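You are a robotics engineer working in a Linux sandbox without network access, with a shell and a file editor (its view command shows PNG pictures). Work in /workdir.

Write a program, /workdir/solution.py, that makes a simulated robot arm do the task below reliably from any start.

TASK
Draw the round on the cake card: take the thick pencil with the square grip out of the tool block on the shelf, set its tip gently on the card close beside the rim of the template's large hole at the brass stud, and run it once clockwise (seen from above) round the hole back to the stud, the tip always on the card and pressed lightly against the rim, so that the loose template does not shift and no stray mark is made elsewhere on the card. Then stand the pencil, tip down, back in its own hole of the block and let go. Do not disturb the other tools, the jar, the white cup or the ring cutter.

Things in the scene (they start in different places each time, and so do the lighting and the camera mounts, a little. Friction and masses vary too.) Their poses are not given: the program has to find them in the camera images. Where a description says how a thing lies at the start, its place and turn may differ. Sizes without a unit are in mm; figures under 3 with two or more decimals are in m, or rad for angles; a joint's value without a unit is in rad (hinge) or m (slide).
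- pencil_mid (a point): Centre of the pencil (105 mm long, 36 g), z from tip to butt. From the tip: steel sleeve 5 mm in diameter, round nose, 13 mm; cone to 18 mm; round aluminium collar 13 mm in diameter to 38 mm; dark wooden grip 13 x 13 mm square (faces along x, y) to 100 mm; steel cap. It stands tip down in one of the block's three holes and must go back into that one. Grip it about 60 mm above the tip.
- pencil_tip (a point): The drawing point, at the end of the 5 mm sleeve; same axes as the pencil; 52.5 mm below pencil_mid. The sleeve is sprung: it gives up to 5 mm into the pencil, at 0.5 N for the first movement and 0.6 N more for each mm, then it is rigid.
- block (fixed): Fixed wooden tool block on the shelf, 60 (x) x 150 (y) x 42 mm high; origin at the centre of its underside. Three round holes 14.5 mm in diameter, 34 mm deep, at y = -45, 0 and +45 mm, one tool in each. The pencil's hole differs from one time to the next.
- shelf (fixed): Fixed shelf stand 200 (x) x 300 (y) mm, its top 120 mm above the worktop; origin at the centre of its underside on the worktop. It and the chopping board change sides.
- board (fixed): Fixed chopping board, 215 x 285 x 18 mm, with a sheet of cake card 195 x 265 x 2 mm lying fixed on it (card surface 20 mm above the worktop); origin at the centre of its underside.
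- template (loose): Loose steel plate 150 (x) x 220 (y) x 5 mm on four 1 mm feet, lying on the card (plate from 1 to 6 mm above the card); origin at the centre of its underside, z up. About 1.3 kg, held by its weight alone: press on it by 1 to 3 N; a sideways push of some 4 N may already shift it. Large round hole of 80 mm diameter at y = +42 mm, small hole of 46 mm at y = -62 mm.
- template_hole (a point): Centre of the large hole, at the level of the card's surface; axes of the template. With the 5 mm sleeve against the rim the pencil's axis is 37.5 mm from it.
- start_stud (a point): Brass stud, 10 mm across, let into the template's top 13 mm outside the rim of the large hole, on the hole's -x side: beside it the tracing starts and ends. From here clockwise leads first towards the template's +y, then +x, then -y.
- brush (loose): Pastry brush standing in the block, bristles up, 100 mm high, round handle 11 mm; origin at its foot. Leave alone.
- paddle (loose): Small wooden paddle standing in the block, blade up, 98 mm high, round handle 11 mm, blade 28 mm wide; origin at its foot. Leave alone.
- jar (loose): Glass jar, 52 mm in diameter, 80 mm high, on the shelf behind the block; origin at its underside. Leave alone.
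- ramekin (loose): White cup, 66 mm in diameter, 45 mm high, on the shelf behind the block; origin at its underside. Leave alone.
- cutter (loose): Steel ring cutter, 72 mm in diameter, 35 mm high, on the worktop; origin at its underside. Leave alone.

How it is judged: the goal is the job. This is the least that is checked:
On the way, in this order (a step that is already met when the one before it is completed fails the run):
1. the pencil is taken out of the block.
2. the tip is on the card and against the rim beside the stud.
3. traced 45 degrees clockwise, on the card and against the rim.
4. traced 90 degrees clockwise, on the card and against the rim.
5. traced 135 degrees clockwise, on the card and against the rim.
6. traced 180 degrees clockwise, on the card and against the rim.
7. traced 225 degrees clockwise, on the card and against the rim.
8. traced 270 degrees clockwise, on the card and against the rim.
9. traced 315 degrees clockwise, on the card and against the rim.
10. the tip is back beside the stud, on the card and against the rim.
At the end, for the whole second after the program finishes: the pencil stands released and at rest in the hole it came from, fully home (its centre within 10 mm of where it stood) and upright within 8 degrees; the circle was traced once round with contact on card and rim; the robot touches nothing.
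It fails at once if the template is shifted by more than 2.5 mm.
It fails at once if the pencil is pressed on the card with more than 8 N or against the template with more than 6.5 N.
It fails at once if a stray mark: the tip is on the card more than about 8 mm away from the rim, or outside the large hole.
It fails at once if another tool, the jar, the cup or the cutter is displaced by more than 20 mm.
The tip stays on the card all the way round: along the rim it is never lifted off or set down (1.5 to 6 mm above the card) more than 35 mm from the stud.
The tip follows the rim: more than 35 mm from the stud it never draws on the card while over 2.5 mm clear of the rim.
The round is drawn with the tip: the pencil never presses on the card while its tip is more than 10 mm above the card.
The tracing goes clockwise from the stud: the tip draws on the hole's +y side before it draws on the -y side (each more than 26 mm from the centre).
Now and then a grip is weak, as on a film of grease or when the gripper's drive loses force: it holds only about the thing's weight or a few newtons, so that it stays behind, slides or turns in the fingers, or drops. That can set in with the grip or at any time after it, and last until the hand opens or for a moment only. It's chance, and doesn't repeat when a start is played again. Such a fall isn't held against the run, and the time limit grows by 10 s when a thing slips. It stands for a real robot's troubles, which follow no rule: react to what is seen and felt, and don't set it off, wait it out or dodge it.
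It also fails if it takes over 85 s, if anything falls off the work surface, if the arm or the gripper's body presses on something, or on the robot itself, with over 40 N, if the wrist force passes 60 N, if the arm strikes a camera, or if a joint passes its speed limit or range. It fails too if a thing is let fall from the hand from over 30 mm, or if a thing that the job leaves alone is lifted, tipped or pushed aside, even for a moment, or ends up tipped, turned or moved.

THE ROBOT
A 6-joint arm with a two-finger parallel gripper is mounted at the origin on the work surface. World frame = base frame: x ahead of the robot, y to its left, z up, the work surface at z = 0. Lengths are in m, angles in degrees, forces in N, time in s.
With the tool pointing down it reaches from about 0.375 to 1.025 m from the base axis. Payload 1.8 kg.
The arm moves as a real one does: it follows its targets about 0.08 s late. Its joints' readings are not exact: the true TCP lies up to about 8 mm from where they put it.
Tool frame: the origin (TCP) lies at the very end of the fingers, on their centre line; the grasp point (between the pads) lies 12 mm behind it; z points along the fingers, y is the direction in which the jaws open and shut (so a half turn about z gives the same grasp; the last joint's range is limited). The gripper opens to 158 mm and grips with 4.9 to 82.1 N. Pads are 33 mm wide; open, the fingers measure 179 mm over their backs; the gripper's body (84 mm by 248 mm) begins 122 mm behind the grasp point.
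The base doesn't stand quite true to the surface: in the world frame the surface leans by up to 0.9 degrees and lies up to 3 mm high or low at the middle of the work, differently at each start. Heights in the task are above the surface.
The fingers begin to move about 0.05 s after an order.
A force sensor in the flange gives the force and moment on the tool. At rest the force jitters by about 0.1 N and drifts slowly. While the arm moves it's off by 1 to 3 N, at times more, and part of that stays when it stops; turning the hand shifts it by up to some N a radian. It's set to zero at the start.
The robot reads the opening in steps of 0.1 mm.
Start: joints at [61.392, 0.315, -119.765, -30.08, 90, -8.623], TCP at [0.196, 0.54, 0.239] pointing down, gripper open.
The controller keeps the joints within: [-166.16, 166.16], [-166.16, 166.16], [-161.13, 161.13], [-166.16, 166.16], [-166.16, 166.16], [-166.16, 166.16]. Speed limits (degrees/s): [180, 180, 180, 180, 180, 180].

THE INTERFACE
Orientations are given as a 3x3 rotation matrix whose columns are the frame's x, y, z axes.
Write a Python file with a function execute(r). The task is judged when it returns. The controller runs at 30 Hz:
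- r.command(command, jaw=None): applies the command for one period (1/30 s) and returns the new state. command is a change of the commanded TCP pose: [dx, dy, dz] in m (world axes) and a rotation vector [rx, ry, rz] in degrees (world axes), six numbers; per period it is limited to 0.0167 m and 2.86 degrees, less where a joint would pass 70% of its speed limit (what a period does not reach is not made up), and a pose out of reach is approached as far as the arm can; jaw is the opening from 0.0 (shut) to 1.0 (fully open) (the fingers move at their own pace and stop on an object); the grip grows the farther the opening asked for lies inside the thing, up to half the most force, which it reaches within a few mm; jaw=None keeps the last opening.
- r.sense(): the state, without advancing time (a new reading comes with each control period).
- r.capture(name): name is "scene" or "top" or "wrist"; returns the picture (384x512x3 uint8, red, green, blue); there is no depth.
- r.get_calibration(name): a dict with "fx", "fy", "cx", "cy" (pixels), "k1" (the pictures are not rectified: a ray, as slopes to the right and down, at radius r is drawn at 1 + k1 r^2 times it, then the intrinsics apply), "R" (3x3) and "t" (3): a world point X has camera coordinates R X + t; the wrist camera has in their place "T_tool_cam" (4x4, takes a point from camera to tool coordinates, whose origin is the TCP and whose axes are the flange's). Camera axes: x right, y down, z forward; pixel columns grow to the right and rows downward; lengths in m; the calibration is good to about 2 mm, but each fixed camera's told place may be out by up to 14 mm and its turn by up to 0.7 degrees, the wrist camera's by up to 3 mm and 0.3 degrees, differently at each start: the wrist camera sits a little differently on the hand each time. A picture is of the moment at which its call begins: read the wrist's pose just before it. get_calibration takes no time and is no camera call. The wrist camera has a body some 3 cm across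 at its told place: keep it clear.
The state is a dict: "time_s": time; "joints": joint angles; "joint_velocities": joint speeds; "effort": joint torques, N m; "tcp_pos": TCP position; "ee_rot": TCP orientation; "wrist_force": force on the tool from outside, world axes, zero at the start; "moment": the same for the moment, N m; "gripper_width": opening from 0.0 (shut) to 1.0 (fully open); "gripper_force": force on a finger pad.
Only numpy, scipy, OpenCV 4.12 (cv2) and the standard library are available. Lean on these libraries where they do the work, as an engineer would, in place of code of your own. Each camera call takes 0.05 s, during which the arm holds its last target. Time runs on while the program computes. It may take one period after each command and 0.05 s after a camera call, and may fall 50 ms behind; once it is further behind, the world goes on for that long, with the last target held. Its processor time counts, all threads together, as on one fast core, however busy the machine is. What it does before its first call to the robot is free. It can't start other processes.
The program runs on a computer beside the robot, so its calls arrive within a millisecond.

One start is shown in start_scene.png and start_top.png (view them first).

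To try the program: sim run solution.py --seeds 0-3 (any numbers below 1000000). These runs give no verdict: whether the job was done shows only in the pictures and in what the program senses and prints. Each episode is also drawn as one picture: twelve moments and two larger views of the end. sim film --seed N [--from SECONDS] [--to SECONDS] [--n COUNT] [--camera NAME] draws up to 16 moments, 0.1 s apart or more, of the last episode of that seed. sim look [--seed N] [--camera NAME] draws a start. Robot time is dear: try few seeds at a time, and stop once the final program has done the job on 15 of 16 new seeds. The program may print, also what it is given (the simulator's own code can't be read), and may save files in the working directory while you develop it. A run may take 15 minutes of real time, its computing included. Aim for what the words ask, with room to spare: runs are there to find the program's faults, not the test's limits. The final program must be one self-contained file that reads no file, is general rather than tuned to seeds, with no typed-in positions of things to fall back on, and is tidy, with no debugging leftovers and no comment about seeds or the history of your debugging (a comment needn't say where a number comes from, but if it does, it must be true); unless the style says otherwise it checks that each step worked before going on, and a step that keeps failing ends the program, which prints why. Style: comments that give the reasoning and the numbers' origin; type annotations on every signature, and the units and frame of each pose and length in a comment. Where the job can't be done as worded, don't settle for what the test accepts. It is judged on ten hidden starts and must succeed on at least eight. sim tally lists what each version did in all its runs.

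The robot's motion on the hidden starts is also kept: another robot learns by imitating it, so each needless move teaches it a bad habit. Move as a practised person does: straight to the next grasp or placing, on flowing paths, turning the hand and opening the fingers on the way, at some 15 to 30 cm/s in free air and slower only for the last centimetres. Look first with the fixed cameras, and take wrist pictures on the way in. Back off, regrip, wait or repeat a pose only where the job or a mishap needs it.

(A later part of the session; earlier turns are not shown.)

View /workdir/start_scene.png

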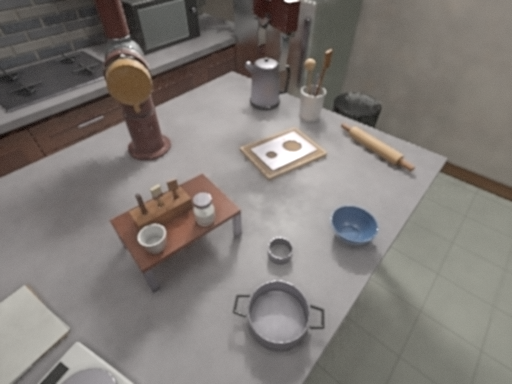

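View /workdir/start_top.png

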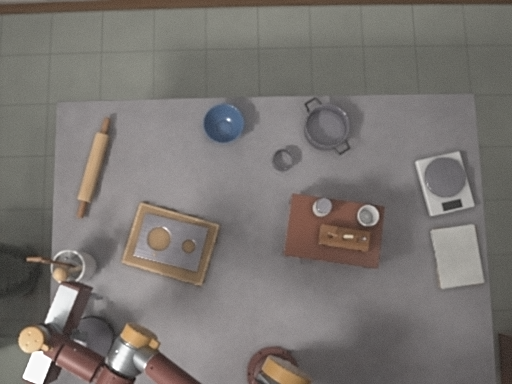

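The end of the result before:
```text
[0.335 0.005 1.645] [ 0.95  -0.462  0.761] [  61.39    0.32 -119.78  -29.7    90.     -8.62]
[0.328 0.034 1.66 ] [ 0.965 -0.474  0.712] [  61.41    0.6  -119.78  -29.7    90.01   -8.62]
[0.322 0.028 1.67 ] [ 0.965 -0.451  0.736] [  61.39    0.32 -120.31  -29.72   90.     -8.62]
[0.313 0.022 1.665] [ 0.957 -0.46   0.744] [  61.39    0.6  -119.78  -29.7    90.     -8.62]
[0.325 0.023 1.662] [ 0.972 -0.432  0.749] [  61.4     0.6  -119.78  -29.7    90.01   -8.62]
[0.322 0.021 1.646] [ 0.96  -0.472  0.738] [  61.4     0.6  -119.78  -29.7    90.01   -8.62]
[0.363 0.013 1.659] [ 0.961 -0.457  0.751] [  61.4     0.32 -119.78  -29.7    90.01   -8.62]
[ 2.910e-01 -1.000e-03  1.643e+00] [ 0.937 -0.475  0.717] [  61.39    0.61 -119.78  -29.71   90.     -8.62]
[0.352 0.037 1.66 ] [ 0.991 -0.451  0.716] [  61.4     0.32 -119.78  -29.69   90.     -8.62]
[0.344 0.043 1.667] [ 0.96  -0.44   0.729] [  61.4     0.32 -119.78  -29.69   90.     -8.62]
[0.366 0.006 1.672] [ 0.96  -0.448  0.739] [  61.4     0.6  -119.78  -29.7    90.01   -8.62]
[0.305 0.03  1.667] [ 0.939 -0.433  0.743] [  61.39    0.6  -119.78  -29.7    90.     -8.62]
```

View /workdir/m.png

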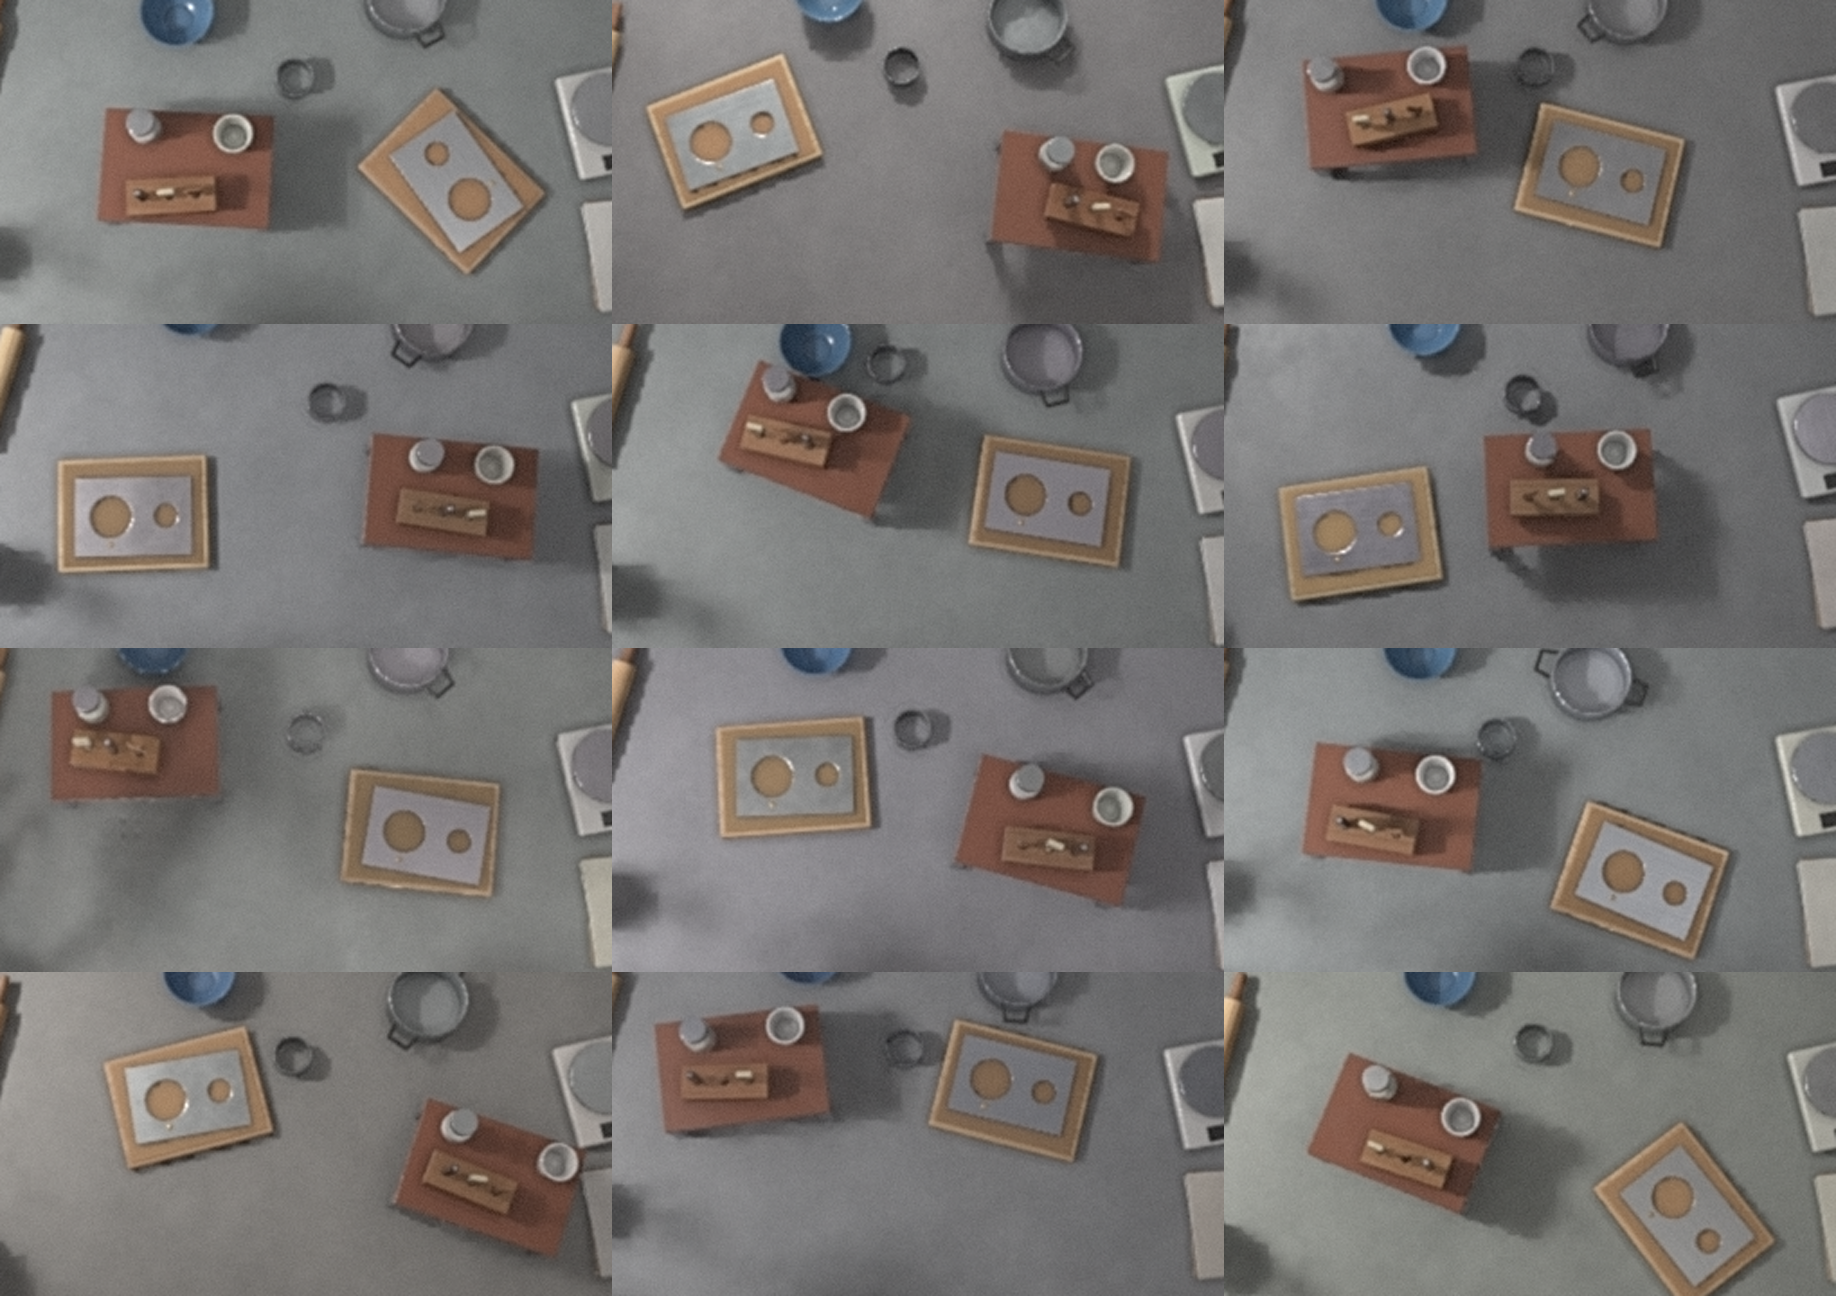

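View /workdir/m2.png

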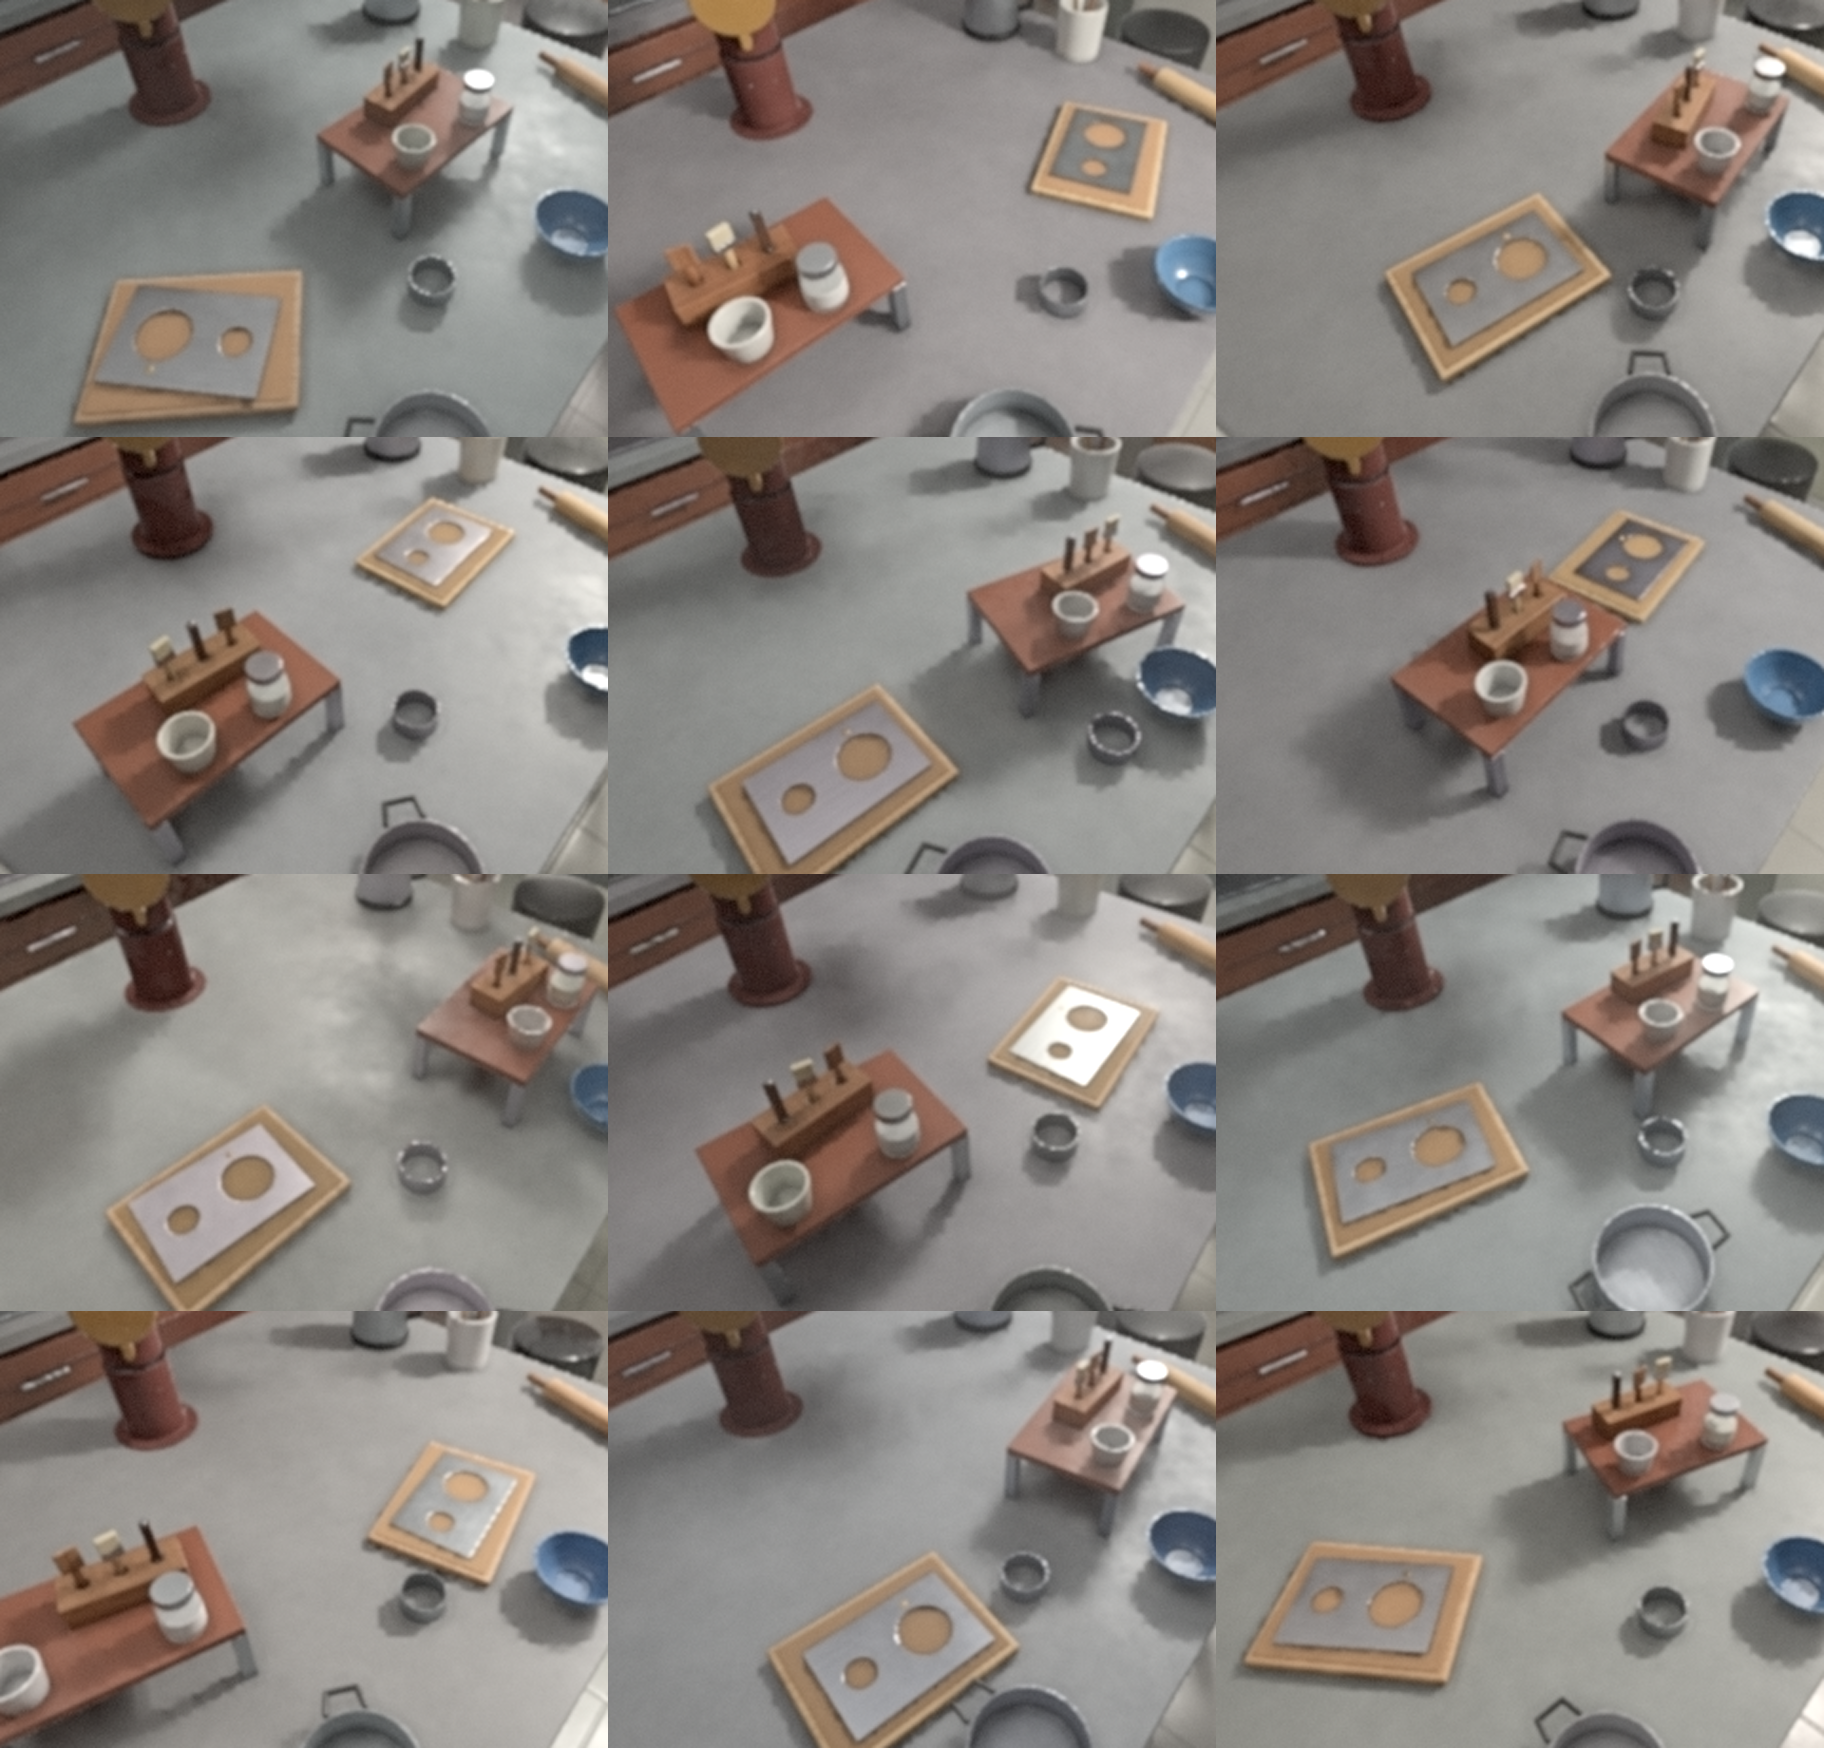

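```bash
cd /workdir; cat > common.py <<'E'
import cv2,numpy as np,pickle
np.set_printoptions(precision=4,suppress=True,linewidth=170)
def proj(cal,R,t,X):
    c=X@R.T+t; s=c[...,:2]/c[...,2:]; s=s*(1+cal['k1']*(s**2).sum(-1,keepdims=True))
    return s*[cal['fx'],cal['fy']]+[cal['cx'],cal['cy']]
def ortho(img,cal,R,t,z,x0,x1,y0,y1,res):
    xs=np.arange(x0,x1,res);ys=np.arange(y0,y1,res)
    X,Y=np.meshgrid(xs,ys);p=proj(cal,R,t,np.dstack([X,Y,X*0+z])).astype(np.float32)
    return cv2.remap(img,p[...,0],p[...,1],cv2.INTER_LINEAR)
def wrist_Rt(cal,st):
    T=np.eye(4);T[:3,:3]=st['ee_rot'];T[:3,3]=st['tcp_pos'];C=np.linalg.inv(T@cal['T_tool_cam']);return C[:3,:3],C[:3,3]
E
python3 -c "
from common import *
o=[]
for i in range(12):
  d=pickle.load(open(f'data/start_{i}.pkl','rb'));k=d['top_cal']
  m=cv2.GaussianBlur(ortho(d['top'],k,k['R'],k['t'],.162,.25,.85,-.55,.55,.003).astype(np.float32),(0,0),.8)
  r,g,b=m.transpose(2,0,1)
  sat=(r-b)/(r+10);hue=(g-b)/np.maximum(r-b,8)
  o.append(np.vstack([np.hstack([m[...,::-1].astype(np.uint8)]+[cv2.applyColorMap((np.clip(a,0,1)*255).astype(np.uint8),cv2.COLORMAP_TURBO) for a in (sat,hue*(sat>.25))])]))
cv2.imwrite('m.png',np.vstack([np.hstack(o[3*i:3*i+3]) for i in range(4)]))
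"
```

View /workdir/m.png

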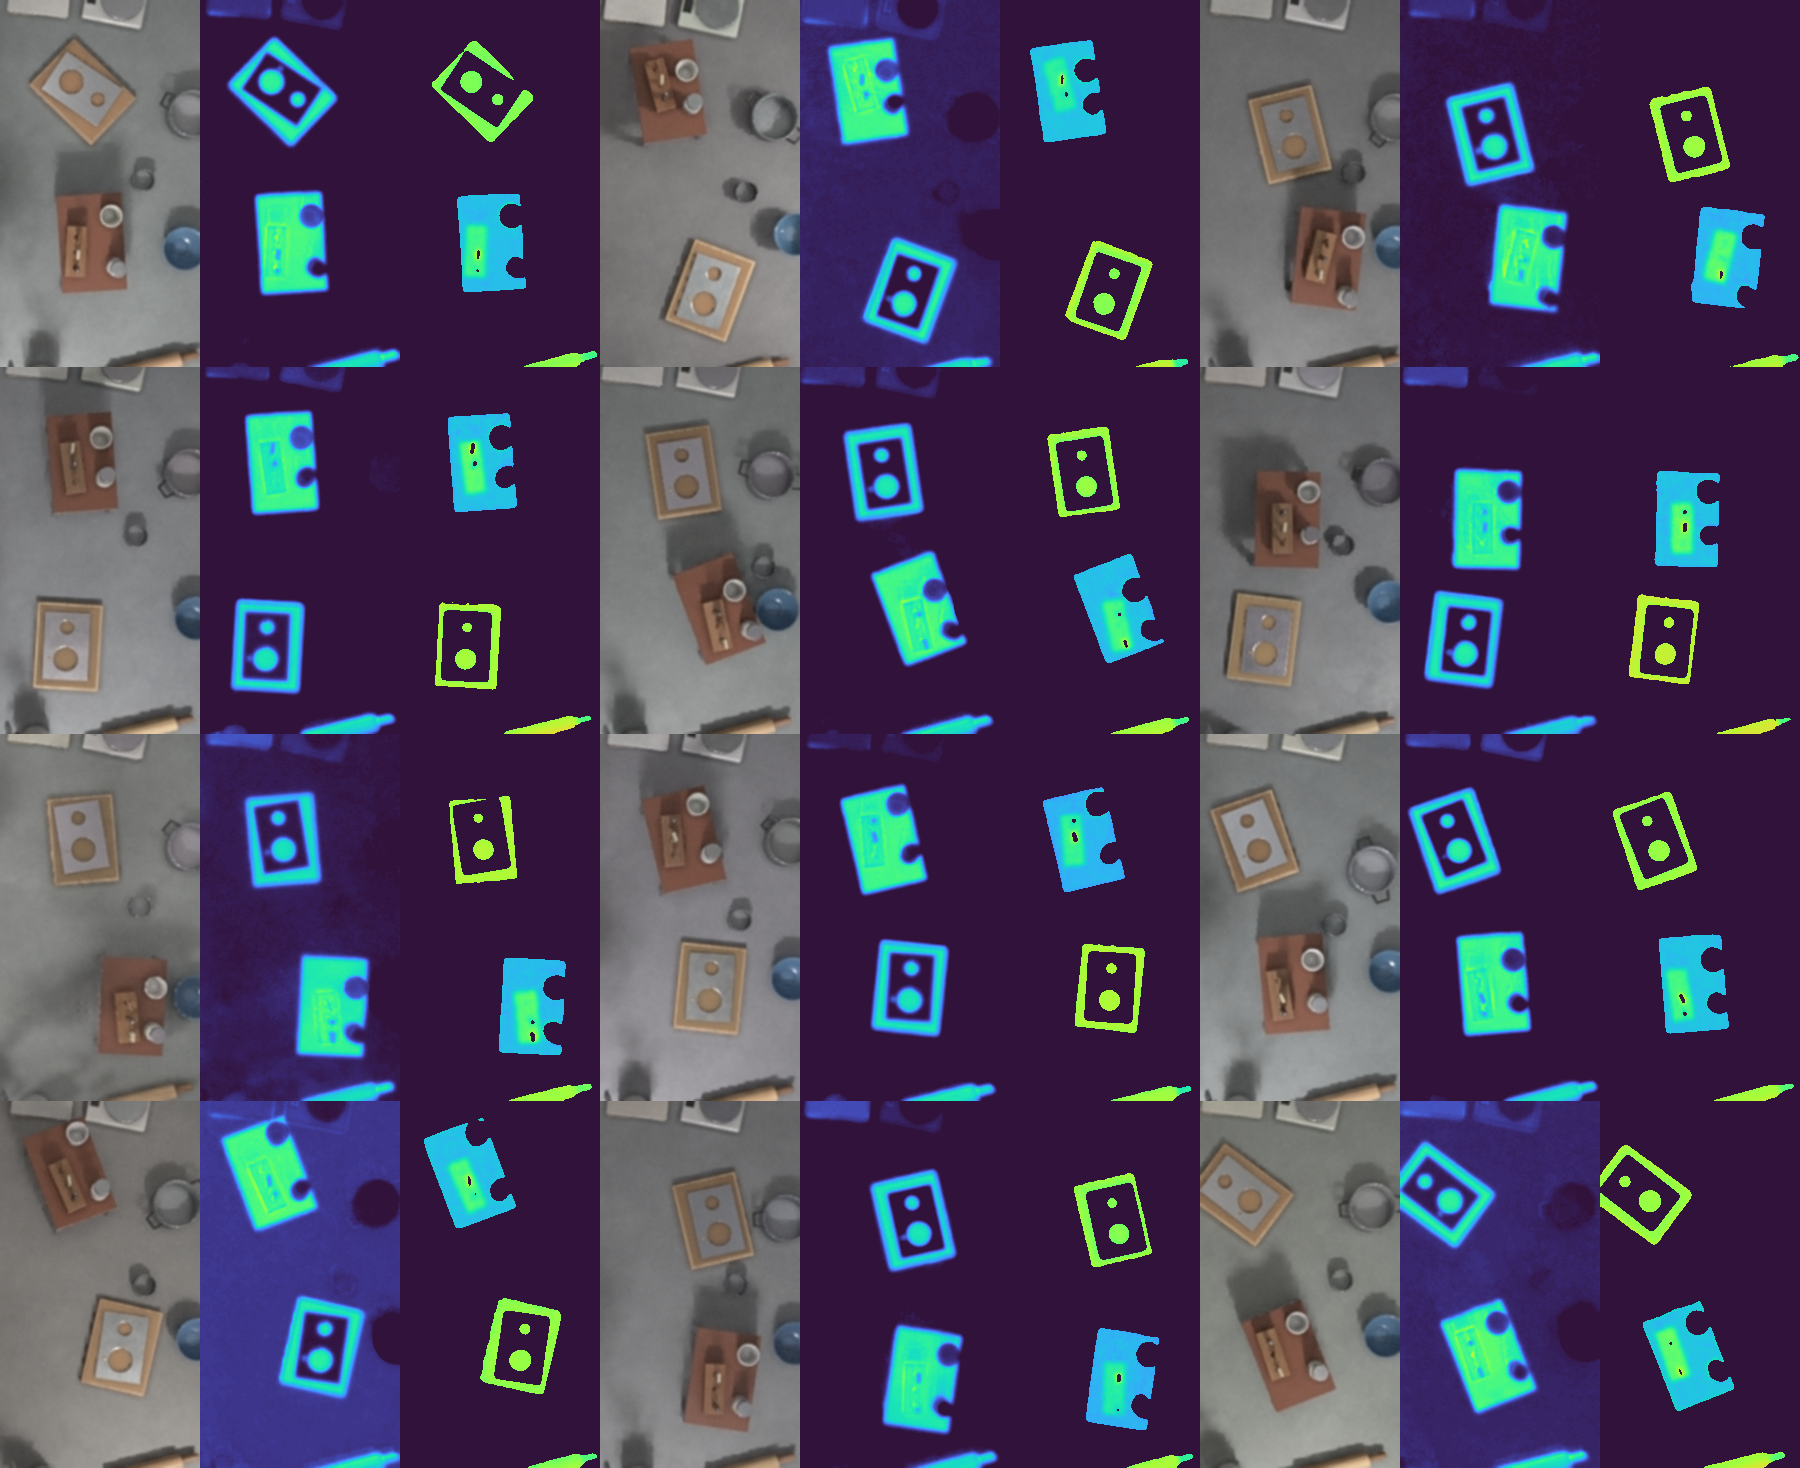

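```bash
cd /workdir; cat > coarse.py <<'E'
from common import *
def maps(img,k,z):
    m=ortho(img,k,k['R'],k['t'],z,.2,.95,-.6,.6,.002).astype(np.float32)
    m=cv2.GaussianBlur(m,(0,0),1.0)
    w=np.median(m[::8,::8].reshape(-1,3),0); m*=w.mean()/w
    r,g,b=m.transpose(2,0,1)
    return (r-b)/(r+10),(g-b)/np.maximum(r-b,8)
def xy(p): return np.array([.2,-.6])+np.array(p)*.002
def coarse(img,k):
    sat,hue=maps(img,k,.162)
    red=((sat>.25)&(hue<.38)).astype(np.uint8)
    cs,_=cv2.findContours(red,cv2.RETR_EXTERNAL,cv2.CHAIN_APPROX_SIMPLE)
    c=max(cs,key=cv2.contourArea); sh=np.zeros_like(red);cv2.fillConvexPoly(sh,cv2.convexHull(c),1)
    h0=np.median(hue[(sh>0)&(sat>.25)])
    f=(np.clip((hue-h0)/.15,0,1)*(sat>.25)*cv2.erode(sh,np.ones((3,3)))).astype(np.float32)
    x,y,w,h=cv2.boundingRect(c); F=f[y:y+h,x:x+w]
    best=(-1,)
    for a in range(-90,90,3):
        K=np.zeros((101,101),np.float32)
        cv2.fillConvexPoly(K,np.round(cv2.boxPoints(((50,50),(30,75),a))*16).astype(np.int32),1,shift=4)
        s=cv2.filter2D(F,-1,K/K.sum(),borderType=cv2.BORDER_CONSTANT);_,v,_,p=cv2.minMaxLoc(s)
        if v>best[0]:best=(v,xy((p[0]+x,p[1]+y)),a)
    sat,hue=maps(img,k,.024)
    cs,_=cv2.findContours(((sat>.2)&(hue>.4)).astype(np.uint8),cv2.RETR_LIST,cv2.CHAIN_APPROX_NONE)
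    bl=[]
    for c in cs:
        A=cv2.contourArea(c)
        if A>100:
            M=cv2.moments(c); d=2*np.sqrt(A/np.pi)*.002
            if d<.1: bl.append((d,xy((M['m10']/M['m00'],M['m01']/M['m00']))))
    e,a,b=min(((abs(a[0]-.08)+abs(b[0]-.046)+abs(np.linalg.norm(a[1]-b[1])-.104),a,b) for a in bl for b in bl if a is not b),key=lambda t:t[0])
    v=a[1]-b[1]
    return best,(e,a[1],np.degrees(np.arctan2(v[1],v[0]))-90),h0
if __name__=='__main__':
  for i in range(12):
    d=pickle.load(open(f'data/start_{i}.pkl','rb'));print(i,coarse(d['top'],d['top_cal']))
E
python3 coarse.py
cat common.py > ex1.py; sed -n '2,/return best/p' coarse.py >> ex1.py; cat >> ex1.py <<'E'
from scipy.spatial.transform import Rotation as Rot
def down(a):
    a=np.radians(a);y=np.array([np.cos(a),np.sin(a),0]);z=np.array([0,0,-1.]);return np.column_stack([np.cross(y,z),y,z])
def execute(r):
    log=[];pics=[]
    top=r.capture('top');key=int(top.astype(np.int64).sum()%100000)
    (_,b,ba),(_,h,ha),_=coarse(top,r.get_calibration('top'))
    s=r.sense();C={'p':s['tcp_pos'].copy(),'R':down(-20)}
    def go(p,R,jaw=None,tag=''):
        s=r.command(np.r_[p-C['p'],Rot.from_matrix(R@C['R'].T).as_rotvec(degrees=True)],jaw);C['p']=p;C['R']=R
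        log.append(dict(s,cmd=p,cR=R,tag=tag))
    def snap(tag):
        s=r.sense();pics.append((tag,s,r.capture('wrist')))
    def move(p,a,T,jaw=None,tag='',mid=None,snaps=()):
        p0=C['p'];R0=C['R'];rv=Rot.from_matrix(down(a)@R0.T).as_rotvec();n=int(T*30);p=np.array(p)
        m=(p0+p)/2 if mid is None else mid
        for i in range(1,n+1):
            u=i/n;u=u**3*(10-15*u+6*u*u)
            go((1-u)**2*p0+2*u*(1-u)*m+u*u*p,Rot.from_rotvec(rv*u).as_matrix()@R0,jaw,tag)
            if i in [int(n*f) for f in snaps]:snap(tag+'_mv')
    def hold(T,tag):
        for i in range(int(T*30)):go(C['p'],C['R'],None,tag)
    move([*b,.36],ba,3.5,.3,'toblock',np.array([.5,.25,.40]),(.75,.85));hold(.5,'h');snap('b36')
    move([*b,.30],ba,.8,None,'dn',snaps=(.5,));hold(.3,'h');snap('b30')
    move([*b,.255],ba,.8,None,'dn');hold(.6,'h');snap('b255')
    move([*h,.16],ba,2.5,.085,'totemp',np.array([*h,.36]),(.7,.85));hold(.5,'h');snap('t16')
    move([*h,.075],ba,1,None,'dn');hold(1.5,'h');snap('t075')
    move([h[0]+.0375,h[1],.075],ba,1,None,'out');hold(1,'h');snap('c')
    for T in (14,):
        n=T*30
        for i in range(1,n+1):
            a=-2*np.pi*i/n;go(np.array([h[0]+.0375*np.cos(a),h[1]+.0375*np.sin(a),.075]),C['R'],None,'circ')
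            if i%20==0:snap('circ')
        hold(1,'h')
    pickle.dump((log,pics,r.get_calibration('wrist'),b,ba,h,ha),open(f'data/ex1_{key}.pkl','wb'));print(key)
E
sim run ex1.py --seeds 0-1
```

```text
0 ((0.822198212146759, array([0.476, 0.202]), 3), (np.float64(0.013401428653980849), array([ 0.4746, -0.3348]), np.float64(-236.14078486861308)), np.float32(0.25088707))
1 ((0.6278608441352844, array([ 0.428, -0.298]), -15), (np.float64(0.01846333414705574), array([0.5823, 0.3901]), np.float64(18.98121445286077)), np.float32(0.27480102))
2 ((0.9519644975662231, array([0.61 , 0.218]), 15), (np.float64(0.01605291682967102), array([ 0.5507, -0.124 ]), np.float64(-14.508599338658811)), np.float32(0.25963908))
3 ((0.861389696598053, array([ 0.466, -0.252]), -9), (np.float64(0.017571834746287943), array([0.4574, 0.3529]), np.float64(2.846536940157037)), np.float32(0.2739843))
4 ((0.830477774143219, array([0.602, 0.224]), -12), (np.float64(0.021704968472183644), array([ 0.5249, -0.2126]), np.float64(-8.898064266073561)), np.float32(0.24419355))
5 ((0.8802473545074463, array([ 0.494, -0.068]), 0), (np.float64(0.015650800854597385), array([0.4557, 0.3366]), np.float64(6.466494488674357)), np.float32(0.2643471))
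6 ((0.9019269943237305, array([0.632, 0.296]), -6), (np.float64(0.022818418648183618), array([ 0.5114, -0.2248]), np.float64(-9.342379288914287)), np.float32(0.23875281))
7 ((0.8058769106864929, array([ 0.466, -0.232]), -6), (np.float64(0.017158577678740836), array([0.6032, 0.2707]), np.float64(3.785698388562224)), np.float32(0.27653342))
8 ((0.7732477188110352, array([0.488, 0.23 ]), -9), (np.float64(0.01703236974731117), array([ 0.4324, -0.2232]), np.float64(-21.714111837576837)), np.float32(0.26809138))
9 ((0.8653833866119385, array([ 0.45 , -0.298]), -21), (np.float64(0.021711479956380376), array([0.6336, 0.2437]), np.float64(8.626362175389929)), np.float32(0.23920013))
10 ((0.7073990106582642, array([0.592, 0.31 ]), 0), (np.float64(0.021526481307998363), array([ 0.6273, -0.1673]), np.float64(-12.466681684084207)), np.float32(0.2696207))
11 ((0.9033116698265076, array([0.466, 0.206]), -21), (np.float64(0.01710689586197657), array([ 0.4072, -0.2763]), np.float64(-52.00653985408884)), np.float32(0.23076706))
seed 0: ran (32.32 s, 0.37 s of it while the program computed)
  peaks (forces smoothed over 0.04 s; joint_speed as a share of its limit): {'wrist_N': 3.37, 'joint_speed': 0.33}
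  printed:
    81232
seed 1: ran (32.36 s, 0.41 s of it while the program computed)
  peaks (forces smoothed over 0.04 s; joint_speed as a share of its limit): {'wrist_N': 6.69, 'joint_speed': 0.36}
  printed:
    92205
seed 0 drawn, picture: /workdir/pics/film_14_0.png
seed 1 drawn, picture: /workdir/pics/film_14_1.png
2 run
```

```bash
cd /workdir; cat >> common.py <<'E'
def plot(series,fn,W=1700,H=170):
    rows=[]
    for name,t,Y in series:
        im=np.full((H,W,3),255,np.uint8);Y=np.asarray(Y,float).reshape(len(t),-1);t=np.asarray(t);lo,hi=np.nanmin(Y),np.nanmax(Y)+1e-9
        fx=lambda t_:60+(t_-t[0])/(t[-1]-t[0])*(W-70); fy=lambda y:H-12-(y-lo)/(hi-lo)*(H-28)
        for k in np.arange(np.ceil(t[0]),t[-1]):
            cv2.line(im,(int(fx(k)),0),(int(fx(k)),H),(230,230,230));cv2.putText(im,'%d'%k,(int(fx(k)),H-2),0,.35,(0,0,0))
        st=10**np.floor(np.log10((hi-lo)/2)); st*= 5 if (hi-lo)/st>14 else 2 if (hi-lo)/st>7 else 1
        for v in np.arange(np.ceil(lo/st)*st,hi,st):
            cv2.line(im,(55,int(fy(v))),(W,int(fy(v))),(215,215,215));cv2.putText(im,'%.4g'%(round(v,8)),(2,int(fy(v))+4),0,.4,(0,0,0))
        for j in range(Y.shape[1]):
            ok=np.isfinite(Y[:,j]);cv2.polylines(im,[np.c_[fx(t[ok]),fy(Y[ok,j])].astype(np.int32)],False,[(0,0,255),(0,160,0),(255,0,0),(0,0,0),(200,0,200),(0,170,220)][j],1,cv2.LINE_AA)
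        cv2.putText(im,name,(70,12),0,.5,(0,0,0));rows.append(im)
    cv2.imwrite(fn,np.vstack(rows))
E
cat > a1.py <<'E'
from common import *
import sys
from scipy.spatial.transform import Rotation as Rot
S=[];I=[]
for key in (81232,92205):
    log,pics,cal,*_=pickle.load(open(f'data/ex1_{key}.pkl','rb'))
    g=lambda k:np.array([l[k] for l in log]);t=g('time_s')
    e=(g('tcp_pos')-g('cmd'))*1000
    S+=[('F',t,g('wrist_force')),('M',t,g('moment')),('err mm',t,np.clip(e,-8,8)),('roterr',t,np.clip([Rot.from_matrix(l['ee_rot']@l['cR'].T).as_rotvec(degrees=True) for l in log],-1.5,1.5)),('eff',t,g('effort')-g('effort')[-1])]
    print([p[0] for p in pics])
    I+=[p[2][...,::-1] for p in pics[:12]]
plot(S,'m2.png')
cv2.imwrite('m.png',np.vstack([np.hstack(I[4*i:4*i+4]) for i in range(6)]))
E
python3 a1.py
```

View /workdir/m.png

View /workdir/m2.png

```text
['toblock_mv', 'toblock_mv', 'b36', 'dn_mv', 'b30', 'b255', 'totemp_mv', 'totemp_mv', 't16', 't075', 'c', 'circ', 'circ', 'circ', 'circ', 'circ', 'circ', 'circ', 'circ', 'circ', 'circ', 'circ', 'circ', 'circ', 'circ', 'circ', 'circ', 'circ', 'circ', 'circ', 'circ', 'circ']
['toblock_mv', 'toblock_mv', 'b36', 'dn_mv', 'b30', 'b255', 'totemp_mv', 'totemp_mv', 't16', 't075', 'c', 'circ', 'circ', 'circ', 'circ', 'circ', 'circ', 'circ', 'circ', 'circ', 'circ', 'circ', 'circ', 'circ', 'circ', 'circ', 'circ', 'circ', 'circ', 'circ', 'circ', 'circ']
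```

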